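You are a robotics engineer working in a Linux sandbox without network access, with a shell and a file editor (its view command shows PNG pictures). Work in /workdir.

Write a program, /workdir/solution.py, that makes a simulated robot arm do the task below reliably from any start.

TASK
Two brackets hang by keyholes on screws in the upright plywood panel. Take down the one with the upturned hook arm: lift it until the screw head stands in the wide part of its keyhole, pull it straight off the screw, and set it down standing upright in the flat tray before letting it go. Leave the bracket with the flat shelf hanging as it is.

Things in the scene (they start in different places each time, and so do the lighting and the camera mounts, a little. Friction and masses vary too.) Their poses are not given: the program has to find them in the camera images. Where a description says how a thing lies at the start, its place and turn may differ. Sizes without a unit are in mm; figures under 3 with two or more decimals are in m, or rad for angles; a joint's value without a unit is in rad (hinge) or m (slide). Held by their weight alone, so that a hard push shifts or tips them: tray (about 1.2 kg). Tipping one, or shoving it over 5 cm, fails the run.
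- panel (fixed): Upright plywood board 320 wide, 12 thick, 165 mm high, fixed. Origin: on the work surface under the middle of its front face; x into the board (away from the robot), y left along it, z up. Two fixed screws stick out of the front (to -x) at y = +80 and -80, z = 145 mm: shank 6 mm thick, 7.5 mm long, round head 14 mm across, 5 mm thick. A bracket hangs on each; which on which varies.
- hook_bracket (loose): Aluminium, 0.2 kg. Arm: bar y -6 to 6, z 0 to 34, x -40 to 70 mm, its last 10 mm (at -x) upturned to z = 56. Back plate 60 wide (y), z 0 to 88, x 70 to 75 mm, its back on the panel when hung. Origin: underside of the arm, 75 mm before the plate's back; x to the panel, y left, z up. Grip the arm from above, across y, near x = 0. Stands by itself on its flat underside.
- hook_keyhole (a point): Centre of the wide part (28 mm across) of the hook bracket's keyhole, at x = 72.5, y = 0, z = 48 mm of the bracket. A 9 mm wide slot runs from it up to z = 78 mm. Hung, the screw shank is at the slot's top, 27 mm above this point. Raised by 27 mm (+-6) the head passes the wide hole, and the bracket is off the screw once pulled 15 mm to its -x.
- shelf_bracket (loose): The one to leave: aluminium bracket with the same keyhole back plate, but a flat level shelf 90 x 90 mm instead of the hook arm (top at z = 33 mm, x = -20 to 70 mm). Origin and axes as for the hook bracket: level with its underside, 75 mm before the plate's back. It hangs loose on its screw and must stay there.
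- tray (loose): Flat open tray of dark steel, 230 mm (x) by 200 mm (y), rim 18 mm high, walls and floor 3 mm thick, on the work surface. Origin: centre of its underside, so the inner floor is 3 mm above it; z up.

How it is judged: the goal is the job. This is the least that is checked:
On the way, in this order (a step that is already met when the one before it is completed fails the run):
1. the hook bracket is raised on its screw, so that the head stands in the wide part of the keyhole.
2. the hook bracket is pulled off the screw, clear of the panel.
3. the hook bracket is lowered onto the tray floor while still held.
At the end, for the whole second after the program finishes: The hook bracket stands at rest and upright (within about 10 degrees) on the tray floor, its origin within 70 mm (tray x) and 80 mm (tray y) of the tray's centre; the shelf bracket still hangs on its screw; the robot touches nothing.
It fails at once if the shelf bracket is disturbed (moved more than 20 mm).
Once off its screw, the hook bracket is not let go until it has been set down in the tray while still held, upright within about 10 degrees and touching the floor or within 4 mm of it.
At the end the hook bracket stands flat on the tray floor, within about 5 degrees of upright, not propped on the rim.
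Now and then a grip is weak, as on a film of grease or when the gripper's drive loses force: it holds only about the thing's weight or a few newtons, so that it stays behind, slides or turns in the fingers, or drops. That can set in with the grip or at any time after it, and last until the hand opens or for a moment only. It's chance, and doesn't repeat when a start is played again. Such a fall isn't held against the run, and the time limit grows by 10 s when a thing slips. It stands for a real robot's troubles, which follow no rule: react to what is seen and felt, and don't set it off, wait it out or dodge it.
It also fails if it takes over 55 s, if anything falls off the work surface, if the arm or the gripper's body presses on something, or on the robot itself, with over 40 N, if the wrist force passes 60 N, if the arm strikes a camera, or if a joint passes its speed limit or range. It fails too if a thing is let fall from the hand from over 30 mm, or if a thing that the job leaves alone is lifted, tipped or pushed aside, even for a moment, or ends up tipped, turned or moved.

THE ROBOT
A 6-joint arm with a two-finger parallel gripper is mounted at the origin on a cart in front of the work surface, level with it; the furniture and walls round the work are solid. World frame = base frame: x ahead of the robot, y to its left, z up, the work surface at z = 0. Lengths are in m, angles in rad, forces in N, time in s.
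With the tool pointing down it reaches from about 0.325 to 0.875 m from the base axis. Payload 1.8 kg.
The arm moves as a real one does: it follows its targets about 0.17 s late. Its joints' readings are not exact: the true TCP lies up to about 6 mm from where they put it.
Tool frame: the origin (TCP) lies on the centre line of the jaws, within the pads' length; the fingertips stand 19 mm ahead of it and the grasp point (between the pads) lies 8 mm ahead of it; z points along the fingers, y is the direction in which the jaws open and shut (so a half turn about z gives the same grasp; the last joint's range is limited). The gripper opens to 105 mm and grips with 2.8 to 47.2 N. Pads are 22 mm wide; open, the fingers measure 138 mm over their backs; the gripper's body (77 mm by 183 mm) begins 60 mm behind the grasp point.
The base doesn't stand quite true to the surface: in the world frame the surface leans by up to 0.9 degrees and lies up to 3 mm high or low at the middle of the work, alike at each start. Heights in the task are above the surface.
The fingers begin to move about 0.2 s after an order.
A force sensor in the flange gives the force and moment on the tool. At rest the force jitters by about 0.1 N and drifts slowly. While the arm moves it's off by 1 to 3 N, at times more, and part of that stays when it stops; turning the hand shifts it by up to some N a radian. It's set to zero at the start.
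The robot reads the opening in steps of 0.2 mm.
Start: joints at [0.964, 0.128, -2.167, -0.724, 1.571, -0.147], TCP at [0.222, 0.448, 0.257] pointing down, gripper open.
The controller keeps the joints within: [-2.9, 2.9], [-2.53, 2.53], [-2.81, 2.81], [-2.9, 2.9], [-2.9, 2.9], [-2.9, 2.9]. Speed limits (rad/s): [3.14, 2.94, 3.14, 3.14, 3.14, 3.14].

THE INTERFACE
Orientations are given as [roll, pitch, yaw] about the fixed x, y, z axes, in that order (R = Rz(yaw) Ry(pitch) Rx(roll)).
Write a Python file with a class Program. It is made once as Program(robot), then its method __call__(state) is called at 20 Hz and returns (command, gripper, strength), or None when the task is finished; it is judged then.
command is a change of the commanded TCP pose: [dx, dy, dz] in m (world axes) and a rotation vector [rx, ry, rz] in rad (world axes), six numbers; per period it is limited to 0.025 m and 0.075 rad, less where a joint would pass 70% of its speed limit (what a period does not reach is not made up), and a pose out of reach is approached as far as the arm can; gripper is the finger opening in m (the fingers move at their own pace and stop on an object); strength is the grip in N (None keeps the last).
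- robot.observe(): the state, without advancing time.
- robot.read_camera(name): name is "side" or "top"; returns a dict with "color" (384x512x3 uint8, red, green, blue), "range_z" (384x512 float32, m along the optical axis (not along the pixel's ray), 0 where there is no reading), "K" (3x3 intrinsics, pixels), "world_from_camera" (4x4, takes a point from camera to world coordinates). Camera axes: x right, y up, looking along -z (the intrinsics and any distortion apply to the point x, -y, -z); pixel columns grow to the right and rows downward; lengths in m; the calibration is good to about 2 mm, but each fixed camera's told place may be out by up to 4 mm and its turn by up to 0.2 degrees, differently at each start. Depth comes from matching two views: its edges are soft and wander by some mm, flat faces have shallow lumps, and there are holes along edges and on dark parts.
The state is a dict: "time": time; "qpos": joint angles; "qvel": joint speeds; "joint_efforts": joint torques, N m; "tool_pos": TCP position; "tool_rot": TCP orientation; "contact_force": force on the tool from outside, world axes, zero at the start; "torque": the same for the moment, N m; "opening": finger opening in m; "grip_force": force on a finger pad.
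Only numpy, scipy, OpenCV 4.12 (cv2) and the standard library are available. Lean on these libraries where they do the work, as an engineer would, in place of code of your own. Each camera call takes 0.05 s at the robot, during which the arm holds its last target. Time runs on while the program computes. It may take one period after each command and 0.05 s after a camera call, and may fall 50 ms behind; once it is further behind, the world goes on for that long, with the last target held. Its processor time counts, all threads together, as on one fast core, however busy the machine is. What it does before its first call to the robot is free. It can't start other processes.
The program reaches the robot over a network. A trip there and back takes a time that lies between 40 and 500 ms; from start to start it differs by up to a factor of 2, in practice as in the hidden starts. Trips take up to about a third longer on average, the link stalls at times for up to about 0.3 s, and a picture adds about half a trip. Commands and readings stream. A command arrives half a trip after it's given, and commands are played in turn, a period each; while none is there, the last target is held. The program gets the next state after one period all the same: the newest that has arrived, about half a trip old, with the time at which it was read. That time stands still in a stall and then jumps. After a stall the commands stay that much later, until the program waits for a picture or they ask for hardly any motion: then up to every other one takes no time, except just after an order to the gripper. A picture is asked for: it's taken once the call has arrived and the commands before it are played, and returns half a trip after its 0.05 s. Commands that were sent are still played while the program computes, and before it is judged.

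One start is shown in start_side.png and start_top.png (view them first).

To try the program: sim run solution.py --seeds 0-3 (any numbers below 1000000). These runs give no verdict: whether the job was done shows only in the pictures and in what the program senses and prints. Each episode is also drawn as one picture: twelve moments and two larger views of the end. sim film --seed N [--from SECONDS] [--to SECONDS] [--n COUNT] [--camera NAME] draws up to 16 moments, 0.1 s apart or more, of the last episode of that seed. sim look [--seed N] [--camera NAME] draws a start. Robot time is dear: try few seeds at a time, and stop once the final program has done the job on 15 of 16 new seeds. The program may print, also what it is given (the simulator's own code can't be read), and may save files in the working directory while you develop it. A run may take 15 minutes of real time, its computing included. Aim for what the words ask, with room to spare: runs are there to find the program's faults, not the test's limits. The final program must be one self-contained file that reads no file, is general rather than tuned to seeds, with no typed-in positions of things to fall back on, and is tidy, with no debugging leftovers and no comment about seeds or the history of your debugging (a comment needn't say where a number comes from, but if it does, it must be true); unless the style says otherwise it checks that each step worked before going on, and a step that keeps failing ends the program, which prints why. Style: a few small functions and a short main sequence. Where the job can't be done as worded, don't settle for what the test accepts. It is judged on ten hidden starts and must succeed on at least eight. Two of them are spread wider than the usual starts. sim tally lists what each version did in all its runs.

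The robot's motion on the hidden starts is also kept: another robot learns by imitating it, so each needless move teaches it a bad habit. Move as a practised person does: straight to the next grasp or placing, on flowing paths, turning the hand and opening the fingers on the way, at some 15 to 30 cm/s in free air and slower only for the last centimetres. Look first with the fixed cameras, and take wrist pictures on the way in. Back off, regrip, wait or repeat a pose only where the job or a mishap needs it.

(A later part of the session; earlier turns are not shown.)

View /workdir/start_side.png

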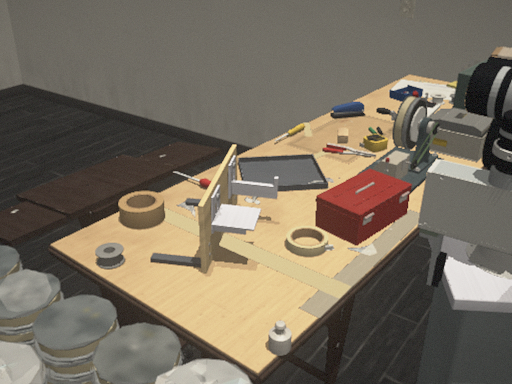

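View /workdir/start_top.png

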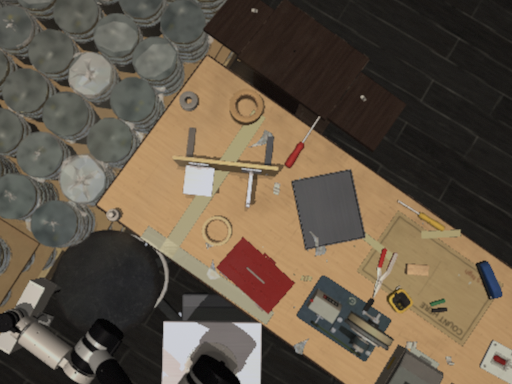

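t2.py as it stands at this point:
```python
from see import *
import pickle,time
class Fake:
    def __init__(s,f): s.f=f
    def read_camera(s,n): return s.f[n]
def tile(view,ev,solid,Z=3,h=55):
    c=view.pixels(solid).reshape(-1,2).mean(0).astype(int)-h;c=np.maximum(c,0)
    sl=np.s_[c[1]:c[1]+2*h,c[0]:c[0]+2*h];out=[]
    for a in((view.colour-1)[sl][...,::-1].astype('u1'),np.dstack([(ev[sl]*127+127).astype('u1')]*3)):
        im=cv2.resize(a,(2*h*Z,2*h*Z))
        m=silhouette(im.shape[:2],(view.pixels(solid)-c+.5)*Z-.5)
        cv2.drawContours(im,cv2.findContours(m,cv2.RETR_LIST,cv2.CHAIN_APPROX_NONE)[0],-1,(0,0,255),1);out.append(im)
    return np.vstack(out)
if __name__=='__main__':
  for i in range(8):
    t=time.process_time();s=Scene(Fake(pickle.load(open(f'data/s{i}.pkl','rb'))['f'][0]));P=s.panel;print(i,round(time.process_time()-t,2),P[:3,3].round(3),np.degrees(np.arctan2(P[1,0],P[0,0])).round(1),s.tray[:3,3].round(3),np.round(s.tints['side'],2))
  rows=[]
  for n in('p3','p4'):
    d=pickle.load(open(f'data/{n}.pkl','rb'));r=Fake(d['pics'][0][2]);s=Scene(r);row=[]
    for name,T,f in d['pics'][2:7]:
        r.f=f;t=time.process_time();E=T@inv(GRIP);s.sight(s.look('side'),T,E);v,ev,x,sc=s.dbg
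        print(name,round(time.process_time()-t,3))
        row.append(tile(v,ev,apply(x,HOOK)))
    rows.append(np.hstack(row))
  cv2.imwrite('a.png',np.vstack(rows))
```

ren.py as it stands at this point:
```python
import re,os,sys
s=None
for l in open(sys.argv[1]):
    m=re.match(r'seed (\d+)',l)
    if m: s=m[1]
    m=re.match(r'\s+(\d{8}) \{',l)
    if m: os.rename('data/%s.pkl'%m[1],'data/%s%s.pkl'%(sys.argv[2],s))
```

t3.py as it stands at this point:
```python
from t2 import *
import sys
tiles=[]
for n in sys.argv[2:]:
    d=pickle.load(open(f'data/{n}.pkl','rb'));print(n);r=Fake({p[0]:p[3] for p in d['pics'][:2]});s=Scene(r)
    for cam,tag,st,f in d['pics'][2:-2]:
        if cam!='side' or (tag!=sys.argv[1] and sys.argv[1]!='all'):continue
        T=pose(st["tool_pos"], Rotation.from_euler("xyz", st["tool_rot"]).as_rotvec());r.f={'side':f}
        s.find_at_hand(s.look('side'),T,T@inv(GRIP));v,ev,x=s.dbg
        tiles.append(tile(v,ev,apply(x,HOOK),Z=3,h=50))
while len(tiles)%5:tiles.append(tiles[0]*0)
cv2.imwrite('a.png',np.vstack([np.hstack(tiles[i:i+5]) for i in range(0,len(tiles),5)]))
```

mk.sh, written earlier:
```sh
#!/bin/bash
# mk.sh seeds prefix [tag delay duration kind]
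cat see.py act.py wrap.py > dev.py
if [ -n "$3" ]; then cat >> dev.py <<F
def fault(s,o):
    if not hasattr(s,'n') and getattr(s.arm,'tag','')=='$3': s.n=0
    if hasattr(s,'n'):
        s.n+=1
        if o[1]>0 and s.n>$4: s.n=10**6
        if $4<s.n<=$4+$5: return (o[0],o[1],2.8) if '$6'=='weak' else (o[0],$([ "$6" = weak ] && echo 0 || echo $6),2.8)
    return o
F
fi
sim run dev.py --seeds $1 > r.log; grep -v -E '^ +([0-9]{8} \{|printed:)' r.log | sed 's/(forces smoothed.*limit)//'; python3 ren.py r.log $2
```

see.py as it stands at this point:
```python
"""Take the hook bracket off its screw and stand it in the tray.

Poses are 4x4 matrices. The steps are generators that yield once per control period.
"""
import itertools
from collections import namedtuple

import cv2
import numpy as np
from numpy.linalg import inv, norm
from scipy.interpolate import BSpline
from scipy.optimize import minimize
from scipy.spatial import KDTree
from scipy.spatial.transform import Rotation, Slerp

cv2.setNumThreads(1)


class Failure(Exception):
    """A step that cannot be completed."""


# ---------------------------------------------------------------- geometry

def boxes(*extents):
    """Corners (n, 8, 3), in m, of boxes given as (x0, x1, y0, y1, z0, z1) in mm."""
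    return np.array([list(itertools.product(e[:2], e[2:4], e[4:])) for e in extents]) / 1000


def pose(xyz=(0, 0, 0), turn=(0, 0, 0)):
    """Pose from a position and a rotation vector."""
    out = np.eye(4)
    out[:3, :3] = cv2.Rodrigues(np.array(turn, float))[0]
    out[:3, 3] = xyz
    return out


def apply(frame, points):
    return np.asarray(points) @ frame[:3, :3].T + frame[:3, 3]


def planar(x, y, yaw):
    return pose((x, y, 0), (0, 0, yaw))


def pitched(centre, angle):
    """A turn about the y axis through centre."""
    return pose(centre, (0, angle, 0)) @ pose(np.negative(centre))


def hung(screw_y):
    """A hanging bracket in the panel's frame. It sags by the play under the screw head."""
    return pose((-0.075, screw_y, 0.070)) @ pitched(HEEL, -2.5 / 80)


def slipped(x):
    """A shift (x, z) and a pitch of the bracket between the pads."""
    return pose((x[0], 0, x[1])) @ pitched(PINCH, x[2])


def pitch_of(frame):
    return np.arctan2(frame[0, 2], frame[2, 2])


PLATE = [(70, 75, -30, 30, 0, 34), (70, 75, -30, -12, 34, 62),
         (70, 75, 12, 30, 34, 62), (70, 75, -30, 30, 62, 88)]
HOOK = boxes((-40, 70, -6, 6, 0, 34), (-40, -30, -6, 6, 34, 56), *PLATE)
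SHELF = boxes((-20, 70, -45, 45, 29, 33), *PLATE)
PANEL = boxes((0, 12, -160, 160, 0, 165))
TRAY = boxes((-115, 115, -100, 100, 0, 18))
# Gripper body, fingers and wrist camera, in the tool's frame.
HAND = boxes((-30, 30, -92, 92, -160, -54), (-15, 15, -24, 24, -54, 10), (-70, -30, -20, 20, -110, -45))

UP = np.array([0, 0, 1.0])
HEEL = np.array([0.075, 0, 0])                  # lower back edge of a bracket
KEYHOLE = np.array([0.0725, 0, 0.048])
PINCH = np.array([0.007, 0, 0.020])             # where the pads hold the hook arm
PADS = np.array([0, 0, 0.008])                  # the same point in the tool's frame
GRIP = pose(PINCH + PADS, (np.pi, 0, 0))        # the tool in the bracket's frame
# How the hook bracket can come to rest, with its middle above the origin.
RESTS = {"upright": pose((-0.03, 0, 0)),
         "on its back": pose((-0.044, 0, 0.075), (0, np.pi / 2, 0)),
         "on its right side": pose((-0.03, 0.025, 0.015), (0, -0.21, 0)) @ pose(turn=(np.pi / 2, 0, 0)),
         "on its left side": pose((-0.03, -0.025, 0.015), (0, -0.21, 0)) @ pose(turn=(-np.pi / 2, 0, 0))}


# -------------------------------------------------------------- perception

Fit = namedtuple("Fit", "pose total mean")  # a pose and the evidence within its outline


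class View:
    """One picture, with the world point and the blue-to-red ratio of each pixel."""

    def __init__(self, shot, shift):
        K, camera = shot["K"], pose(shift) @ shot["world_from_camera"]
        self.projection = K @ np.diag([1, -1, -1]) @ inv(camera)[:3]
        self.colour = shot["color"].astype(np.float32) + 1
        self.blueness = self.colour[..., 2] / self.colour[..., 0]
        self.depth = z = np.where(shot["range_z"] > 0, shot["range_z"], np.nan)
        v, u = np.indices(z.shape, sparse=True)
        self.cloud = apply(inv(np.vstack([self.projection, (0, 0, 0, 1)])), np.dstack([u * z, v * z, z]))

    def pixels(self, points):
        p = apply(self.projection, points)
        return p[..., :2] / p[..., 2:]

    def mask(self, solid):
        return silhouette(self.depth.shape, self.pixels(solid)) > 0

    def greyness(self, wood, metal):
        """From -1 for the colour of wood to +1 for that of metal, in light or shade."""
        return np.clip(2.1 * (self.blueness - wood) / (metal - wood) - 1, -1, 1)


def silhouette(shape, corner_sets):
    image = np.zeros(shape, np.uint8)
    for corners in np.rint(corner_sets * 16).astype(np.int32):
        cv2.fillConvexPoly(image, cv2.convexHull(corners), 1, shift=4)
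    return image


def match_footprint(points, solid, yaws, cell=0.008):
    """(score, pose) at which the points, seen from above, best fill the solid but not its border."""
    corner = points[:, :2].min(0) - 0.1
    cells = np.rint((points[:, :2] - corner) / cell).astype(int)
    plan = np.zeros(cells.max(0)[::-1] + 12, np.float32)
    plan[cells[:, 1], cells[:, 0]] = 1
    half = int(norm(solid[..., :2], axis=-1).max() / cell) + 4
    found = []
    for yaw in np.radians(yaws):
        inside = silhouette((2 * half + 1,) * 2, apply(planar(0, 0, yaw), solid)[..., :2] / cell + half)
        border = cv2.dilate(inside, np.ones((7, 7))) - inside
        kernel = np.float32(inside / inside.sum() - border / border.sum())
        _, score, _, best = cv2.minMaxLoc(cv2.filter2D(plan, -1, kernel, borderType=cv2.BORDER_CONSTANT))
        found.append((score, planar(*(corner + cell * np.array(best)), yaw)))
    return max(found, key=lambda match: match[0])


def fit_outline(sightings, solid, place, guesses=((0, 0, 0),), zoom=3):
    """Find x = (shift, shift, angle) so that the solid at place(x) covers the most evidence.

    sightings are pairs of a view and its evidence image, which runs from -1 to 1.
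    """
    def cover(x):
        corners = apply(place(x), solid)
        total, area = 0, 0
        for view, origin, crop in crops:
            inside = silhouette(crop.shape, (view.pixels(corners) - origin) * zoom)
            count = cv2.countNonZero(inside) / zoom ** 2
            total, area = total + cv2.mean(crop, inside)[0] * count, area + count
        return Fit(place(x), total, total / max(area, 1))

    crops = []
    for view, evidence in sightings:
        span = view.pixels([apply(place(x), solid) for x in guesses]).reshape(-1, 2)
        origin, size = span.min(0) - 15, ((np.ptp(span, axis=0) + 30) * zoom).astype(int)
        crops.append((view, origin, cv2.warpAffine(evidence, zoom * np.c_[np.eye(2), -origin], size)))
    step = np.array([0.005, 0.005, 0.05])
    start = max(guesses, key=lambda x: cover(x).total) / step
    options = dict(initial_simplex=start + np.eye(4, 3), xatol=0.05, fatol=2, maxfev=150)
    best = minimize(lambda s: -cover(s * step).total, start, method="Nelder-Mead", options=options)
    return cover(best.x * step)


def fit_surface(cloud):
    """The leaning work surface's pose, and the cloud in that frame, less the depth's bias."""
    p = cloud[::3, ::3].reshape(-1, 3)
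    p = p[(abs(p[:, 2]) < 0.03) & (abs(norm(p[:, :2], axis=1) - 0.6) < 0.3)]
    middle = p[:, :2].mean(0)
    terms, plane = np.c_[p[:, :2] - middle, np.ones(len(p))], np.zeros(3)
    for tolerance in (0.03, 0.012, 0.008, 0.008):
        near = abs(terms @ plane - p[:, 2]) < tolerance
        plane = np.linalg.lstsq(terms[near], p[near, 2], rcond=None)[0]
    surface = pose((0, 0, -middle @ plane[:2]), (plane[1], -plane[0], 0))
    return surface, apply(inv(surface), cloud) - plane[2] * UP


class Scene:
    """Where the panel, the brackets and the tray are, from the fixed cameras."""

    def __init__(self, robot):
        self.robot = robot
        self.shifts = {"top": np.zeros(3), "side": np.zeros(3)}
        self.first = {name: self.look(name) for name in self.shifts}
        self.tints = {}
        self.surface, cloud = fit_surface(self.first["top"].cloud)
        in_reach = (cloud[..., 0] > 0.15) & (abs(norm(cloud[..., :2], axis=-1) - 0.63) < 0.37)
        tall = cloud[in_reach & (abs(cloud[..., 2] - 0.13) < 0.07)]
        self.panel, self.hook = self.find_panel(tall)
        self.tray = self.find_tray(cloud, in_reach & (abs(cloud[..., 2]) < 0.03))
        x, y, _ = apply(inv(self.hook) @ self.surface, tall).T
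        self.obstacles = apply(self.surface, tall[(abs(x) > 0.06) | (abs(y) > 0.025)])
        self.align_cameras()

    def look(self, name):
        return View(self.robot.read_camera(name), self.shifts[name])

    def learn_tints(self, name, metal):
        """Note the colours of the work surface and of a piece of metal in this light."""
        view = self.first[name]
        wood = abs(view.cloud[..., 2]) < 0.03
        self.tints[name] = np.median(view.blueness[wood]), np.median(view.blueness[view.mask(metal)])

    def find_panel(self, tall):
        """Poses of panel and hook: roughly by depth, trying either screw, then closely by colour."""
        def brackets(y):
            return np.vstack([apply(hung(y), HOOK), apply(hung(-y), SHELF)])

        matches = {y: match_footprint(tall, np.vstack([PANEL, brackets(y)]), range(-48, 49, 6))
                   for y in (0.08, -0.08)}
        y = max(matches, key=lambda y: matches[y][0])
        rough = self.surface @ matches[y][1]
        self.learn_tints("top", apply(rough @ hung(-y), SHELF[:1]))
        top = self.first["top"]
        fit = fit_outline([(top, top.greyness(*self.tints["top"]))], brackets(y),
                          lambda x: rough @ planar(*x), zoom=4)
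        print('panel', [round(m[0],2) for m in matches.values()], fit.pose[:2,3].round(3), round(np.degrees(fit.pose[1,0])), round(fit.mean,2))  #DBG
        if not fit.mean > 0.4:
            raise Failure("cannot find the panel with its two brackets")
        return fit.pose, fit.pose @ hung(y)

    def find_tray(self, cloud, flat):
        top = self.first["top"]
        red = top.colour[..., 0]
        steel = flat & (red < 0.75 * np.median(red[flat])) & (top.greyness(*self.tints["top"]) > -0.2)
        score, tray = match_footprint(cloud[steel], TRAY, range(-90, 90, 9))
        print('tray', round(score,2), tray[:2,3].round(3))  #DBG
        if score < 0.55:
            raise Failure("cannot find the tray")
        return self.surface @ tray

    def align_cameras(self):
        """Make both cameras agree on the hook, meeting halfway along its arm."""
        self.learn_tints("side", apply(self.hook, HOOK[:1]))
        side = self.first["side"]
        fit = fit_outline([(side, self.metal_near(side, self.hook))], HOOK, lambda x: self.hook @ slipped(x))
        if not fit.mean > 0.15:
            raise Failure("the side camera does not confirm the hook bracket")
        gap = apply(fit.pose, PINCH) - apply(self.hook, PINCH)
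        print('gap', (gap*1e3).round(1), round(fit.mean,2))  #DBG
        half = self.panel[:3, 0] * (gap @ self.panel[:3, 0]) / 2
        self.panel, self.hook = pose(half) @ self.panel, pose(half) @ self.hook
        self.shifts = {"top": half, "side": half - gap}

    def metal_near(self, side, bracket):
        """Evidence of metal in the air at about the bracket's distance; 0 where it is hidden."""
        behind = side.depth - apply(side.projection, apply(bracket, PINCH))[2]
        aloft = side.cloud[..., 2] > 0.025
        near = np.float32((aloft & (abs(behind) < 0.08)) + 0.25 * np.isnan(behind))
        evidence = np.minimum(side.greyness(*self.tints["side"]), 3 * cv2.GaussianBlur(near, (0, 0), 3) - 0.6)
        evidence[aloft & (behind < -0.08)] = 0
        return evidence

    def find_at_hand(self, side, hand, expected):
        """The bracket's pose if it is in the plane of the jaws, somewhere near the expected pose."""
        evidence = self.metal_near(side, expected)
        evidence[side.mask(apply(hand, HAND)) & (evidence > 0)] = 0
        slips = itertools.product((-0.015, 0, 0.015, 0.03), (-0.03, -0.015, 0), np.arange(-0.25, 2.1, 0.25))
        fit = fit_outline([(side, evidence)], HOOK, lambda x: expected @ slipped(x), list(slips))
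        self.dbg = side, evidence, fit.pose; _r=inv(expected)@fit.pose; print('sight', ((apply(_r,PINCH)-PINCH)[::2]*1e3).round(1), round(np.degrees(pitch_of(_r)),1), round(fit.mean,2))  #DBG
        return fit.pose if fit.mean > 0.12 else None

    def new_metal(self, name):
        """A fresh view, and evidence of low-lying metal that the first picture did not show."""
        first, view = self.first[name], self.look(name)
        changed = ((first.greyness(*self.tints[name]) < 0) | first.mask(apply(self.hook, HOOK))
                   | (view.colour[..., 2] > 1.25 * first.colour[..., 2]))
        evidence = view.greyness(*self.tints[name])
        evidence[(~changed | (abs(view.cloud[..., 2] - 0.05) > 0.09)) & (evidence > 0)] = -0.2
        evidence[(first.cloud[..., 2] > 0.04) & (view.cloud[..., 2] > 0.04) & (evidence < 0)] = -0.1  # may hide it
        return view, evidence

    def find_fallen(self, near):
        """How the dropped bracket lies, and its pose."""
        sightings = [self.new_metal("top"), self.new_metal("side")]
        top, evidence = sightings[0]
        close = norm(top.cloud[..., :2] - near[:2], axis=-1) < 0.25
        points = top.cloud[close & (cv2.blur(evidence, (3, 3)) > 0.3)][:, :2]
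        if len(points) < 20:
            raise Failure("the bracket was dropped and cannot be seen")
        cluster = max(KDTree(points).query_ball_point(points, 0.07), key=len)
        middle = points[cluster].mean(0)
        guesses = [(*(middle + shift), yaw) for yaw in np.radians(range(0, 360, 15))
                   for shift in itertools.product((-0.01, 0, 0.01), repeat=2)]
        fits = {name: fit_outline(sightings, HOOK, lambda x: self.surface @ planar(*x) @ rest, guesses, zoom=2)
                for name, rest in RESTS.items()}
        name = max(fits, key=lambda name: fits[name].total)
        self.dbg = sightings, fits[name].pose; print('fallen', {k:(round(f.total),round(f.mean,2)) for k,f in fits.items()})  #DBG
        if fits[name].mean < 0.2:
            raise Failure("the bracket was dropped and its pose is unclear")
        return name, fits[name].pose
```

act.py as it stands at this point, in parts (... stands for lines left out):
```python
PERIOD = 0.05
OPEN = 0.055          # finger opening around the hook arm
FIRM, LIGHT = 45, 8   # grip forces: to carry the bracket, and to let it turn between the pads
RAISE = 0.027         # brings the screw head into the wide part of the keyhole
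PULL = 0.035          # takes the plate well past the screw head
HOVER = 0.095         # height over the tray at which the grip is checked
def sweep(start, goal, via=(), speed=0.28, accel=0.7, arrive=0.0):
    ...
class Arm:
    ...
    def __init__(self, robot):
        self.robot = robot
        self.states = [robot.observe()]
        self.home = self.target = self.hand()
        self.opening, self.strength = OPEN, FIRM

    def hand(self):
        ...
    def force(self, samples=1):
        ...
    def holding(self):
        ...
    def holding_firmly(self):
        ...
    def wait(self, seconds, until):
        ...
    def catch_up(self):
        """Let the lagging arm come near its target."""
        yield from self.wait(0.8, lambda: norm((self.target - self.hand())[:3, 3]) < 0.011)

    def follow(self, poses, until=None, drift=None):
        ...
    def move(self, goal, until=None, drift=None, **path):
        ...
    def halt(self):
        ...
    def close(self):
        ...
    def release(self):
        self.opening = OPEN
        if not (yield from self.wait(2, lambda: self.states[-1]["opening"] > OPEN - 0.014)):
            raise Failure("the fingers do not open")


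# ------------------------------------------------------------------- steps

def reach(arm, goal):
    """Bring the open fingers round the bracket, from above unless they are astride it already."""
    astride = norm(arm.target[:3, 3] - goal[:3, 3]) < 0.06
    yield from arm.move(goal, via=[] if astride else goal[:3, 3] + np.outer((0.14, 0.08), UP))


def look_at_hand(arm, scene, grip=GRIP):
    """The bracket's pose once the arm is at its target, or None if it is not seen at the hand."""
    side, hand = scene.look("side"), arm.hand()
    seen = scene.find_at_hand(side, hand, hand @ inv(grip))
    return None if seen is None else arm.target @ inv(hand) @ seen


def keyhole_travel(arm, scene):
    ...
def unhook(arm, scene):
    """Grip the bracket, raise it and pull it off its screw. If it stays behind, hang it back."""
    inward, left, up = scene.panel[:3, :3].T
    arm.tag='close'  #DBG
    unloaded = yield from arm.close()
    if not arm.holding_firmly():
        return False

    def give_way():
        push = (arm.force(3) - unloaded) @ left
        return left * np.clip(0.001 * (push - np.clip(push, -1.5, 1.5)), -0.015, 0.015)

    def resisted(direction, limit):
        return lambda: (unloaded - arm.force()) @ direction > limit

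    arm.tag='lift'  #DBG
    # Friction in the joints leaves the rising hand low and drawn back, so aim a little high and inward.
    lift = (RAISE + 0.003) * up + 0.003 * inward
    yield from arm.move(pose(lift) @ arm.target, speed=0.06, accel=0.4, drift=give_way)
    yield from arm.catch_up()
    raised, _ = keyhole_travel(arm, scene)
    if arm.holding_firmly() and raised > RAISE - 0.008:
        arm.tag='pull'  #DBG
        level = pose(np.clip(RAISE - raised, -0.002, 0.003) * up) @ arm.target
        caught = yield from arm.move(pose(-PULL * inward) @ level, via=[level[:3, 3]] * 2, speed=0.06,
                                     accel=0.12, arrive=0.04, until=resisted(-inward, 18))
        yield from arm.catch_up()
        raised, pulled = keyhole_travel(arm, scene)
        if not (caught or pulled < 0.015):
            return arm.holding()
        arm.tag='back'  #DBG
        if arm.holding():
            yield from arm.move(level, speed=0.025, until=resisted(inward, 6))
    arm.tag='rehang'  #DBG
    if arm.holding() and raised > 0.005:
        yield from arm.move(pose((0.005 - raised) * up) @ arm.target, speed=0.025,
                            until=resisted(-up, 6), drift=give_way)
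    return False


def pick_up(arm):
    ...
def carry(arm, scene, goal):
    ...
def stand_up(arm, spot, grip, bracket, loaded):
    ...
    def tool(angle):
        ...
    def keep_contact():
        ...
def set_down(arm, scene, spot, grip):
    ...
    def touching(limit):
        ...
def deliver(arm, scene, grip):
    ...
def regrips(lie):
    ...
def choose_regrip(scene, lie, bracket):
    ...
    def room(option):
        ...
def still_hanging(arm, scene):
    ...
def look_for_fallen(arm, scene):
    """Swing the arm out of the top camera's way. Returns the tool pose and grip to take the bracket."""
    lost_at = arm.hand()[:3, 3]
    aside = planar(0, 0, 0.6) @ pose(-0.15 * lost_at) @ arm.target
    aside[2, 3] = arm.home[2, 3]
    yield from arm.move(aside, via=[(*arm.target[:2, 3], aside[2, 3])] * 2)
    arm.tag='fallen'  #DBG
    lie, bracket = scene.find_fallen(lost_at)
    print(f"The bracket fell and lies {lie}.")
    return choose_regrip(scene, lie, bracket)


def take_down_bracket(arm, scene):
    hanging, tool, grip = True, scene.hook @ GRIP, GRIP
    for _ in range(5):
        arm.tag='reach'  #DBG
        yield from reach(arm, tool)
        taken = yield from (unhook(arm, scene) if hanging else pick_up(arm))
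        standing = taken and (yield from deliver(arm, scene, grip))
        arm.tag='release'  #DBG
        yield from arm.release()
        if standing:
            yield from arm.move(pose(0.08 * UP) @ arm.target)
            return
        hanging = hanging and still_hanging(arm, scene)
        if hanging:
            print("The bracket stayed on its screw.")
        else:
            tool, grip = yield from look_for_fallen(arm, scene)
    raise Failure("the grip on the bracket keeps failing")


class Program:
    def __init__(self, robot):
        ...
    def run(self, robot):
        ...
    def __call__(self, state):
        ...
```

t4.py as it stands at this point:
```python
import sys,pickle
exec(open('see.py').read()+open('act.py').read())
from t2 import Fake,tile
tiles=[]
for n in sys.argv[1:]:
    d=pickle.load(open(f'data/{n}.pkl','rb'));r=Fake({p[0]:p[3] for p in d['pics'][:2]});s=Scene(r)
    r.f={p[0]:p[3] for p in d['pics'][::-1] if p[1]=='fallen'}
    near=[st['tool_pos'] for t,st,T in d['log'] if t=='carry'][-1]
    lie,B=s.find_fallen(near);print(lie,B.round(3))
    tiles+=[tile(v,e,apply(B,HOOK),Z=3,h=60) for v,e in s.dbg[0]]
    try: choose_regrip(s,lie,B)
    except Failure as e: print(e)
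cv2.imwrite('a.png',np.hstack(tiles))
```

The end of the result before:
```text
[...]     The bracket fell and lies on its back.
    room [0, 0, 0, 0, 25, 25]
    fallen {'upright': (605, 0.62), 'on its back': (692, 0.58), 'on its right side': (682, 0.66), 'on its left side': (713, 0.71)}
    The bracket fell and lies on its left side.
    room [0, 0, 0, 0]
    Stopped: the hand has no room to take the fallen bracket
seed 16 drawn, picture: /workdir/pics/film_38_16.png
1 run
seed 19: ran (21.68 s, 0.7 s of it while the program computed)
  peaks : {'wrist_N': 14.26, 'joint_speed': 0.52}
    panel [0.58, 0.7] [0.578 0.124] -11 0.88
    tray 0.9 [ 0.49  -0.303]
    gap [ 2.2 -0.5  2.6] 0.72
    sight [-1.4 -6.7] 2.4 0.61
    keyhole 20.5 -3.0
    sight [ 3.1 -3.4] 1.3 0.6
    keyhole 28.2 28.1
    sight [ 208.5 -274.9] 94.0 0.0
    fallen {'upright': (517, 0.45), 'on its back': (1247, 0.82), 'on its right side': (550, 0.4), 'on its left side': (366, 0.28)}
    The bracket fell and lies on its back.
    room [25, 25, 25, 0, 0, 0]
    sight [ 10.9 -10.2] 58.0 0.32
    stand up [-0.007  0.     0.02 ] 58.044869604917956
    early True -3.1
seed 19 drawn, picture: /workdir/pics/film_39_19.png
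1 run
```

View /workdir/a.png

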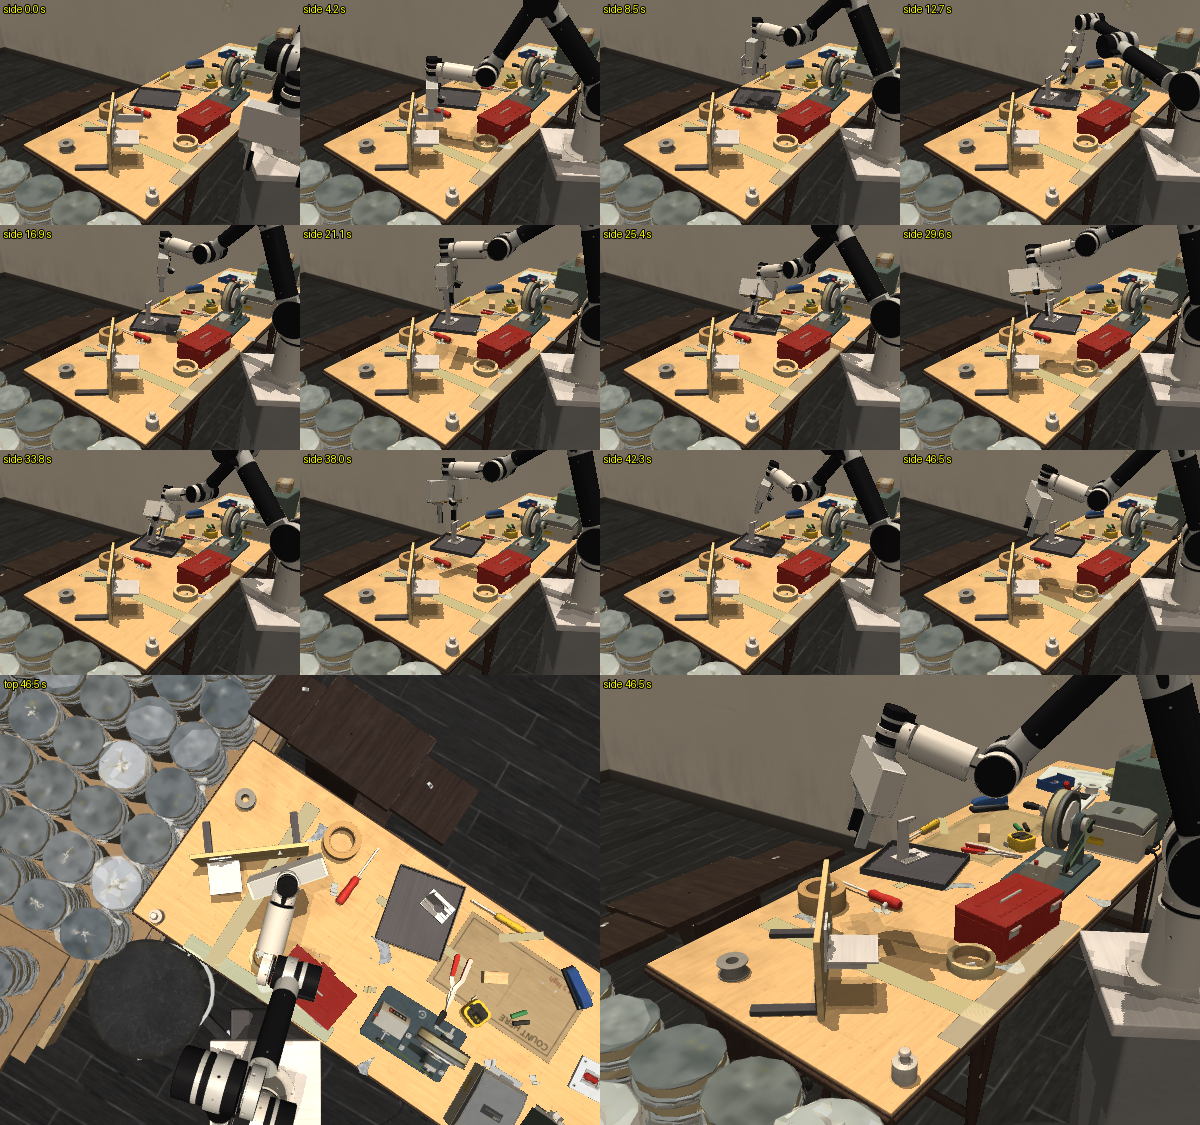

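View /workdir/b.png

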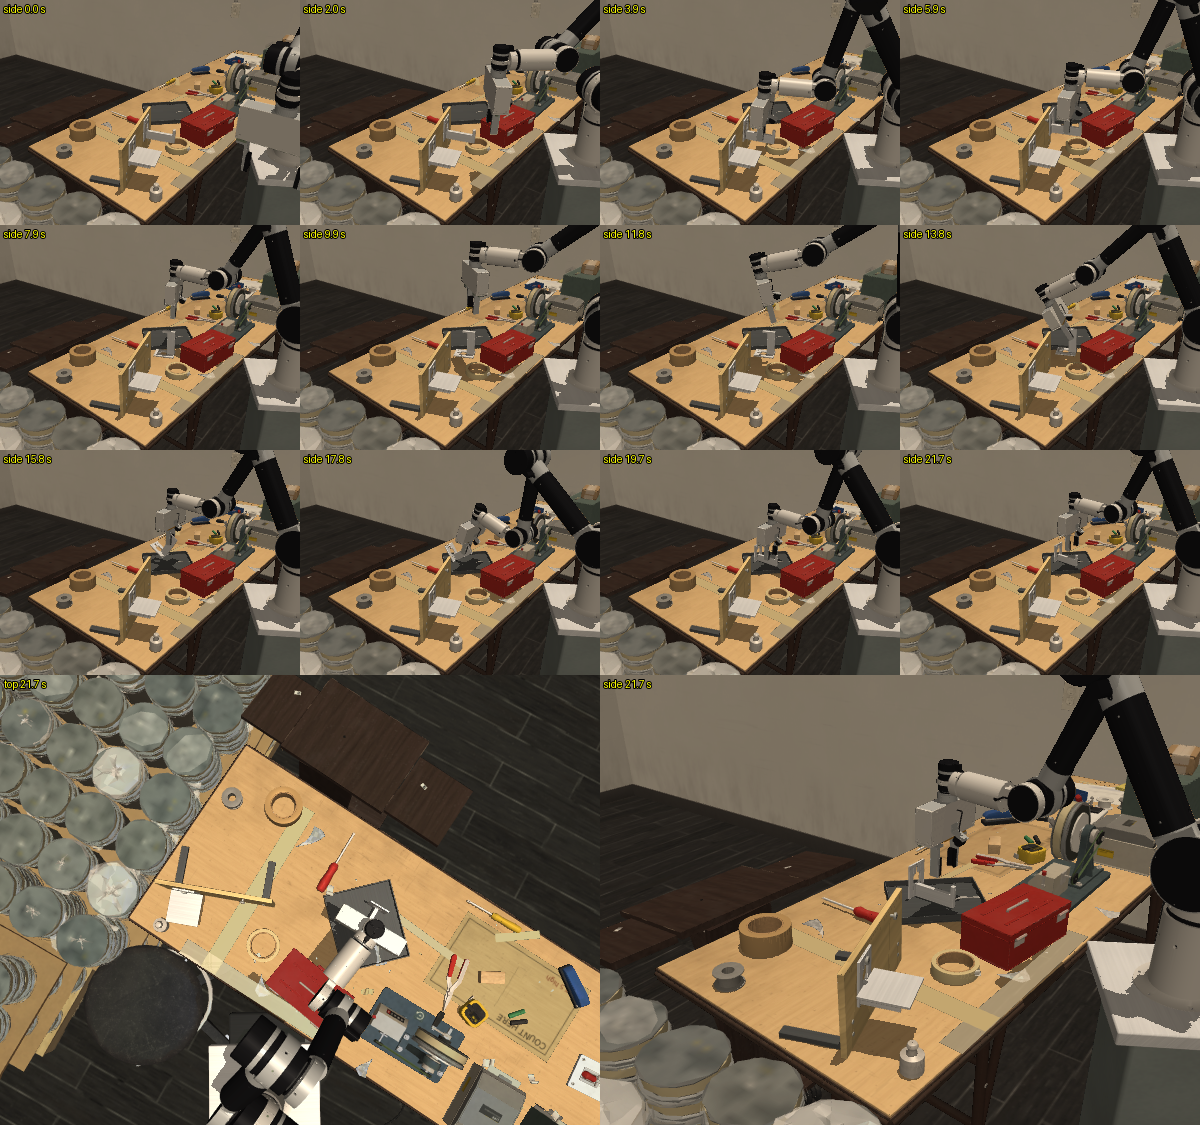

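```bash
cd /workdir; python3 - <<'E'
def rep(s,a,b):
    assert a in s,a
    return s.replace(a,b)
s=open('see.py').read()
s=rep(s,'"""Find x = (shift, shift, angle) so that','"""Find x, two or three shifts and then angles, so that')
s=rep(s,"    step = np.array([0.005, 0.005, 0.05])\n","    n = len(guesses[0])\n    step = np.where(np.arange(n) < n / 2, 0.006, 0.08)\n")
s=rep(s,"np.eye(4, 3), xatol=0.05, fatol=2, maxfev=150","np.eye(n + 1, n), xatol=0.04, fatol=2, maxfev=50 * n")
s=rep(s,"        evidence[(~changed | (abs(view.cloud[..., 2] - 0.05) > 0.09)) & (evidence > 0)] = -0.2\n",
"""        elsewhere = (abs(view.cloud[..., 2] - 0.05) > 0.09) | view.mask(apply(hand, HAND * (1.3, 2, 1.3)))
        evidence[(elsewhere | ~changed) & (evidence > 0)] = -0.2
""")
s=rep(s,"        evidence[(first.cloud[..., 2] > 0.04) & (view.cloud[..., 2] > 0.04) & (evidence < 0)] = -0.1  # may hide it\n","        may_hide = (first.cloud[..., 2] > 0.04) & (view.cloud[..., 2] > 0.04)\n        evidence[may_hide & (evidence < 0)] = -0.1\n")
s=rep(s,"def new_metal(self, name)","def new_metal(self, name, hand)")
s=rep(s,"def find_fallen(self, near)","def find_fallen(self, near, hand)")
s=rep(s,'[self.new_metal("top"), self.new_metal("side")]','[self.new_metal("top", hand), self.new_metal("side", hand)]')
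a=s.index("        fits = {name: fit_outline");b=s.index("        name = max(fits")
s=s[:a]+'''
        def fit_rest(rest):
            """First flat on the surface, then free to tilt, as it may be propped on something."""
            flat = fit_outline(sightings, HOOK, lambda x: self.surface @ planar(*x) @ rest, guesses, zoom=2)
            centre = flat.pose @ pose((0.04, 0, 0.03))
            return fit_outline(sightings, HOOK, lambda x: centre @ pose(x[:3], x[3:]) @ inv(centre) @ flat.pose,
                               [np.zeros(6)])

        fits = {name: fit_rest(rest) for name, rest in RESTS.items()}
'''+s[b:]
open('see.py','w').write(s)
s=open('act.py').read()
s=rep(s,"find_fallen(lost_at)","find_fallen(lost_at, aside)")
s=rep(s,"    arm.tag='fallen'","    yield from arm.catch_up()\n    arm.tag='fallen'")
s=rep(s,"raised > RAISE - 0.008","raised > RAISE - 0.010")
s=rep(s,"np.clip(RAISE - raised, -0.002, 0.003)","np.clip((RAISE - raised) / 2, -0.003, 0.003)")
open('act.py','w').write(s)
E
cat > t4.py <<'E'
import sys,pickle,time
exec(open('see.py').read()+open('act.py').read())
from t2 import Fake,tile
tiles=[]
for n in sys.argv[1:]:
    d=pickle.load(open(f'data/{n}.pkl','rb'));r=Fake({p[0]:p[3] for p in d['pics'][:2]});s=Scene(r)
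    ps=[p for p in d['pics'] if p[1]=='fallen']
    for i in range(0,len(ps),2):
        r.f={p[0]:p[3] for p in ps[i:i+2]};st=ps[i+1][2]
        T=pose(st["tool_pos"], Rotation.from_euler("xyz", st["tool_rot"]).as_rotvec())
        t=time.process_time();lie,B=s.find_fallen(apply(planar(0,0,-.6),T[:3,3])/.85,T);print(n,lie,B[2].round(3),round(time.process_time()-t,2))
        tiles+=[tile(v,e,apply(B,HOOK),Z=2,h=45) for v,e in s.dbg[0]]
        try: choose_regrip(s,lie,B)
        except Failure as e: print(e)
while len(tiles)%8:tiles.append(tiles[0]*0)
cv2.imwrite('a.png',np.vstack([np.hstack(tiles[i:i+8]) for i in range(0,len(tiles),8)]))
E
OMP_NUM_THREADS=1 python3 t4.py side16 d19 d10 d14 side10 back23 | grep -v -E '^(panel|tray|gap)'
```

View /workdir/a.png

```text
fallen {'upright': (238, 0.2), 'on its back': (324, 0.29), 'on its right side': (276, 0.24), 'on its left side': (210, 0.18)}
side16 on its back [-1.     0.024  0.003  0.074] 0.48
room [25, 25, 25, 25, 25, 25]
fallen {'upright': (268, 0.29), 'on its back': (491, 0.46), 'on its right side': (354, 0.33), 'on its left side': (385, 0.41)}
side16 on its back [-0.998 -0.07   0.002  0.073] 0.51
room [25, 25, 25, 25, 25, 25]
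fallen {'upright': (685, 0.6), 'on its back': (697, 0.59), 'on its right side': (677, 0.62), 'on its left side': (762, 0.78)}
side16 on its left side [ 0.17  -0.985  0.013  0.   ] 0.52
room [0, 0, 0, 0]
the hand has no room to take the fallen bracket
fallen {'upright': (719, 0.63), 'on its back': (716, 0.57), 'on its right side': (676, 0.64), 'on its left side': (801, 0.7)}
side16 on its left side [-0.111 -0.983 -0.145  0.005] 0.54
room [25, 25, 25, 25]
fallen {'upright': (536, 0.52), 'on its back': (1124, 0.75), 'on its right side': (747, 0.5), 'on its left side': (562, 0.38)}
d19 on its back [-1.     0.019 -0.013  0.077] 0.46
room [25, 25, 25, 0, 0, 0]
fallen {'upright': (569, 0.5), 'on its back': (356, 0.24), 'on its right side': (723, 0.58), 'on its left side': (442, 0.39)}
d10 on its right side [0.181 0.965 0.188 0.018] 0.51
room [25, 25, 25, 25]
fallen {'upright': (206, 0.17), 'on its back': (-104, -0.1), 'on its right side': (310, 0.25), 'on its left side': (470, 0.31)}
d14 on its left side [ 0.193 -0.979  0.065  0.014] 0.46
room [3, 3, 3, 3]
the hand has no room to take the fallen bracket
fallen {'upright': (710, 0.65), 'on its back': (400, 0.4), 'on its right side': (597, 0.51), 'on its left side': (583, 0.48)}
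side10 upright [-0.03   0.024  0.999  0.002] 0.41
room [25, 25, 25, 25, 25, 25, 0, 0, 0, 0, 0, 0]
fallen {'upright': (678, 0.55), 'on its back': (934, 0.75), 'on its right side': (811, 0.64), 'on its left side': (708, 0.55)}
back23 on its back [-1.    -0.003 -0.009  0.073] 0.42
room [25, 25, 25, 25, 25, 25]
fallen {'upright': (591, 0.51), 'on its back': (822, 0.67), 'on its right side': (780, 0.64), 'on its left side': (595, 0.48)}
back23 on its back [-1.    -0.007  0.003  0.074] 0.39
room [25, 25, 25, 25, 25, 25]
```

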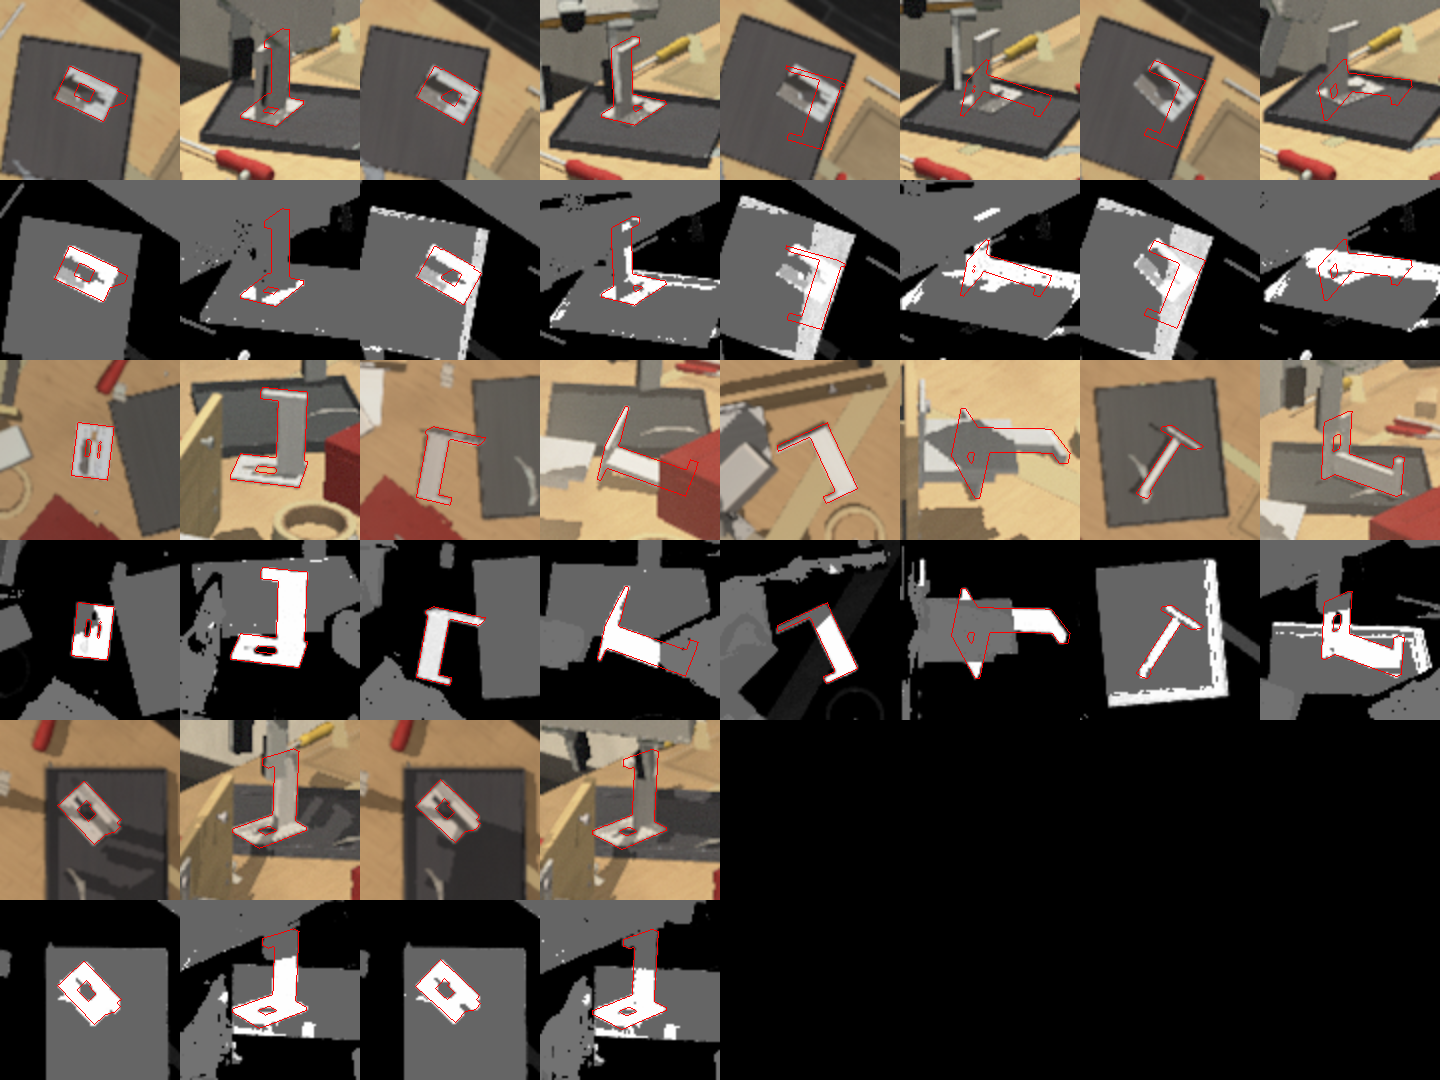

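```bash
cd /workdir; python3 - <<'E'
def rep(s,a,b):
    assert a in s,a
    return s.replace(a,b)
s=open('see.py').read()
a=s.index("    def new_metal");b=s.index("        may_hide")
s=s[:a]+'''    def new_metal(self, name):
        """A fresh view, and evidence of low-lying bright metal that the first picture did not show."""
        first, view = self.first[name], self.look(name)
        was, blue = first.colour[..., 2], view.colour[..., 2]
        new = (first.greyness(*self.tints[name]) < 0) | first.mask(apply(self.hook, HOOK)) | (blue > 1.25 * was)
        bright = blue > 1.15 * np.median(was[first.mask(apply(self.tray, TRAY))])
        high = cv2.dilate(np.uint8(view.cloud[..., 2] > 0.15), np.ones((7, 7))) > 0
        evidence = view.greyness(*self.tints[name])
        evidence[(high | ~new | ~bright) & (evidence > 0)] = -0.2
'''+s[b:]
s=rep(s,"def find_fallen(self, near, hand)","def find_fallen(self, near)")
s=rep(s,'[self.new_metal("top", hand), self.new_metal("side", hand)]','[self.new_metal("top"), self.new_metal("side")]')
open('see.py','w').write(s)
s=open('act.py').read()
s=rep(s,"find_fallen(lost_at, aside)","find_fallen(lost_at)")
s=rep(s,'''    aside = planar(0, 0, 0.6) @ pose(-0.15 * lost_at) @ arm.target
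    aside[2, 3] = arm.home[2, 3]
    yield from arm.move(aside, via=[(*arm.target[:2, 3], aside[2, 3])] * 2)''','''    aside = planar(0, 0, np.arctan2(lost_at[1], lost_at[0]) + 0.65) @ pose((0.44, 0, 0.32)) @ GRIP
    yield from arm.move(aside, via=[(*arm.target[:2, 3], 0.26)] * 2)''')
s=rep(s,"out of the top camera's way","out of the cameras' way")
s=rep(s,"self.home = self.target","self.target")
a=s.index("def reach");b=s.index("def look_at_hand")
s=s[:a]+'''def reach(arm, goal):
    """Bring the open fingers round the bracket, from above unless they are astride it already."""
    astride = norm(arm.target[:3, 3] - goal[:3, 3]) < 0.06
    via = [] if astride else goal[:3, 3] + np.outer((0.14, 0.08), UP)
    blocked = yield from arm.move(goal, via=via, until=lambda: (arm.force() - arm.force(10))[2] > 10)
    return not blocked


'''+s[b:]
s=rep(s,'''        yield from reach(arm, tool)
        taken = yield from (unhook(arm, scene) if hanging else pick_up(arm))''','''        reached = yield from reach(arm, tool)
        taken = reached and (yield from (unhook(arm, scene) if hanging else pick_up(arm)))''')
open('act.py','w').write(s)
E
sed -i 's#/.85,T)#/.85)#' t4.py; OMP_NUM_THREADS=1 python3 t4.py side16 d19 d10 d14 side10 back23 | grep -E '^fallen'; cp a.png c.png
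t(){ (cat see.py act.py wrap.py lay.py; echo "$3") > dev.py; sim run dev.py --seeds $1 > r.log; grep -v -E '^ +([0-9]{8} \{|printed:)' r.log; python3 ren.py r.log $2; }
t 16 sideb "YAW=0;AT=(-.02,0,.105);TURN=(1.57,0,0)"; cp $(grep -o '/workdir/pics/.*png' r.log) a.png
```

View /workdir/a.png

```text
fallen {'upright': (278, 0.29), 'on its back': (398, 0.38), 'on its right side': (326, 0.28), 'on its left side': (247, 0.21)}
fallen {'upright': (162, 0.16), 'on its back': (472, 0.44), 'on its right side': (229, 0.2), 'on its left side': (274, 0.3)}
fallen {'upright': (216, 0.22), 'on its back': (420, 0.4), 'on its right side': (271, 0.26), 'on its left side': (243, 0.24)}
fallen {'upright': (247, 0.27), 'on its back': (433, 0.39), 'on its right side': (244, 0.2), 'on its left side': (229, 0.26)}
fallen {'upright': (951, 0.62), 'on its back': (1240, 0.83), 'on its right side': (572, 0.42), 'on its left side': (715, 0.48)}
fallen {'upright': (677, 0.51), 'on its back': (334, 0.23), 'on its right side': (695, 0.57), 'on its left side': (428, 0.38)}
fallen {'upright': (268, 0.24), 'on its back': (-133, -0.13), 'on its right side': (401, 0.32), 'on its left side': (590, 0.4)}
fallen {'upright': (760, 0.71), 'on its back': (409, 0.32), 'on its right side': (737, 0.64), 'on its left side': (508, 0.42)}
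fallen {'upright': (695, 0.51), 'on its back': (959, 0.77), 'on its right side': (765, 0.61), 'on its left side': (700, 0.52)}
fallen {'upright': (599, 0.46), 'on its back': (903, 0.73), 'on its right side': (710, 0.57), 'on its left side': (610, 0.47)}
seed 16: ran (36.96 s, 0.53 s of it while the program computed)
  peaks (forces smoothed over 0.04 s; joint_speed as a share of its limit): {'wrist_N': 17.03, 'joint_speed': 0.69}
    panel [0.54, 0.67] [0.671 0.029] 7 0.8
    tray 0.93 [ 0.522 -0.412]
    gap [3.4 0.4 3. ] 0.66
    sight [-3.1 -0.3] 0.5 0.45
    keyhole 29.0 -0.2
    sight [-0.2  1.4] -0.4 0.44
    keyhole 30.9 32.5
    sight [  22.1 -101.8] -5.3 -0.02
    fallen {'upright': (255, 0.27), 'on its back': (410, 0.36), 'on its right side': (220, 0.19), 'on its left side': (262, 0.23)}
    The bracket fell and lies on its back.
    room [25, 25, 25, 25, 25, 25]
    sight [32.5 -5. ] 99.7 0.32
    stand up [ 0.008 -0.     0.02 ] 90.0
    early True -4.6
seed 16 drawn, picture: /workdir/pics/film_40_16.png
1 run
```

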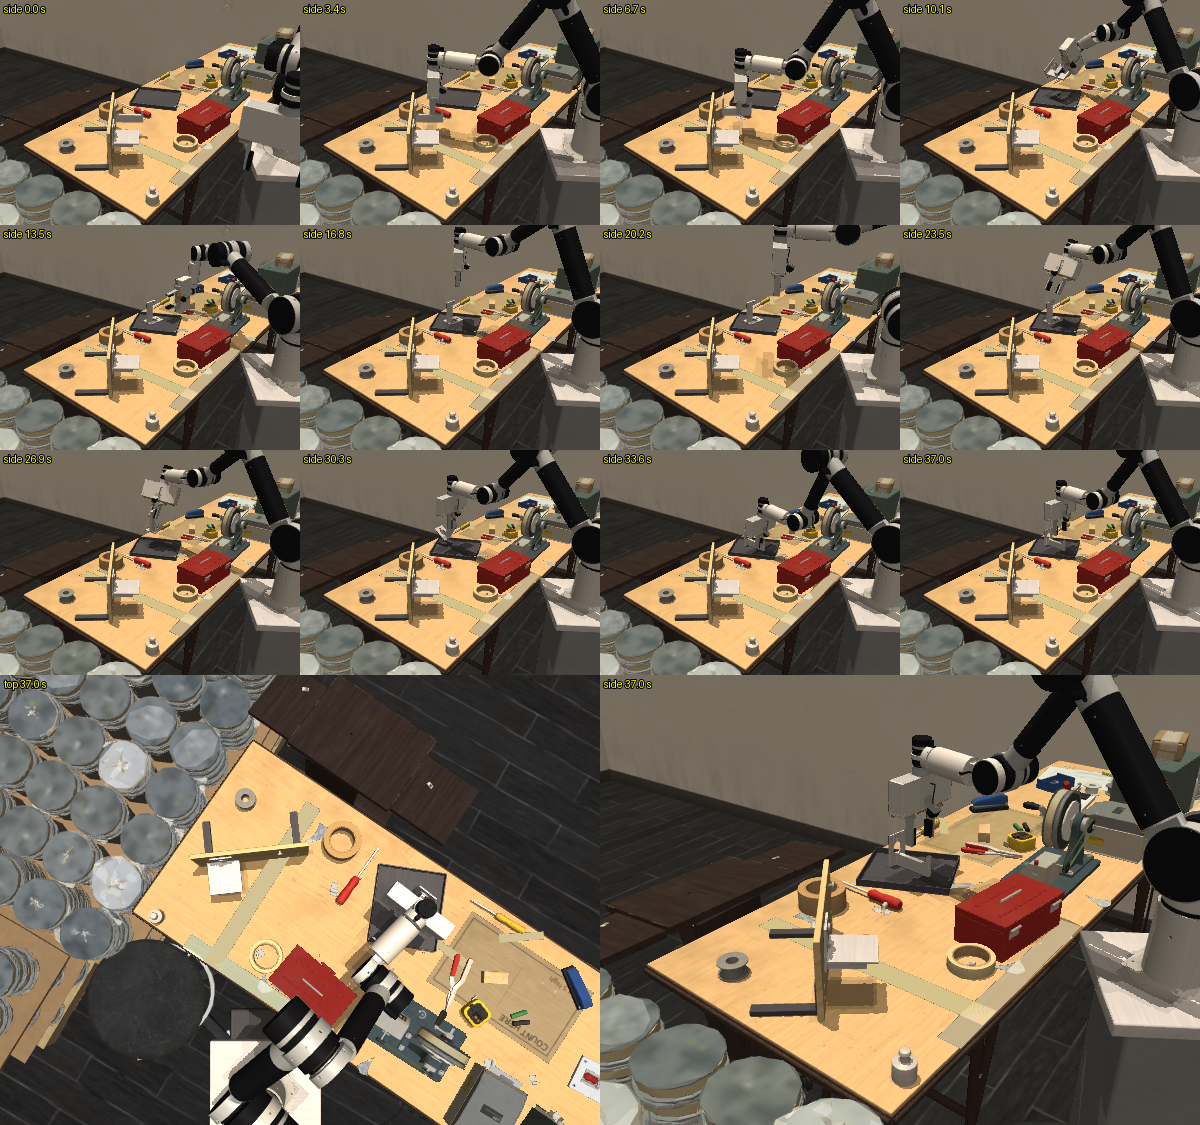

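```bash
cd /workdir; python3 - <<'E'
s=open('see.py').read()
a=s.index("            centre = flat.pose");b=s.index("        fits = {name: fit_rest")
s=s[:a]+'''            return fit_outline(sightings, HOOK, lambda x: flat.pose @ propped(x), [np.zeros(6)])

'''+s[b:]
s=s.replace('''def pitch_of(''','''def propped(x):
    """A shift x[:3] and a modest turn x[3:] about the bracket's middle."""
    middle = np.array([0.04, 0, 0.03])
    return pose(middle + x[:3], np.clip(x[3:], -0.3, 0.3)) @ pose(-middle)


def pitch_of(''')
open('see.py','w').write(s)
E
python3 t3.py carry sideb16 d19 back23 | grep sight; cp a.png c.png; ./mk.sh 10 e carry 23 8 0.014;  cp $(grep -o '/workdir/pics/.*png' r.log) a.png;./mk.sh 21 e carry 27 8 0.014;  cp $(grep -o '/workdir/pics/.*png' r.log) b.png
```

View /workdir/c.png

```text
sight [32.5 -5. ] 99.7 0.32
sight [ 9.9 -9. ] 57.9 0.32
sight [12.5 -7.9] 57.7 0.34
seed 10: ran (24.08 s, 0.43 s of it while the program computed)
  peaks : {'wrist_N': 13.55, 'joint_speed': 0.5}
    panel [0.8, 0.59] [0.611 0.029] -5 0.84
    tray 0.95 [ 0.466 -0.35 ]
    gap [-0.5  0.1 -1.1] 0.79
    sight [-2.2 -5.8] 1.9 0.62
    keyhole 22.0 -1.9
    sight [-0.2 -3.2] 1.5 0.59
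    keyhole 27.6 31.3
    sight [ 25.5 -26.7] -21.3 -0.97
    fallen {'upright': (479, 0.43), 'on its back': (220, 0.15), 'on its right side': (591, 0.5), 'on its left side': (398, 0.37)}
    The bracket fell and lies on its right side.
    room [25, 25, 25, 25]
    sight [1.  5.6] -0.5 0.41
    early True -1.0
seed 10 drawn, picture: /workdir/pics/film_41_10.png
1 run
seed 21: ran (24.37 s, 0.47 s of it while the program computed)
  peaks : {'wrist_N': 11.9, 'joint_speed': 0.52}
    panel [0.76, 0.53] [0.598 0.085] -10 0.82
    tray 0.93 [ 0.466 -0.388]
    gap [-9.9  1.6  4.1] 0.75
    sight [-0.2 -8.1] 1.2 0.56
    keyhole 20.6 -3.7
    sight [ 2.3 -6.2] 0.6 0.56
    keyhole 26.2 29.2
    sight [-32.9 -13.5] -21.0 -0.82
    fallen {'upright': (231, 0.19), 'on its back': (40, 0.03), 'on its right side': (426, 0.36), 'on its left side': (217, 0.21)}
    The bracket fell and lies on its right side.
    room [25, 25, 25, 25]
    sight [2.6 7.3] -1.3 0.4
    early True -4.4
seed 21 drawn, picture: /workdir/pics/film_42_21.png
1 run
```

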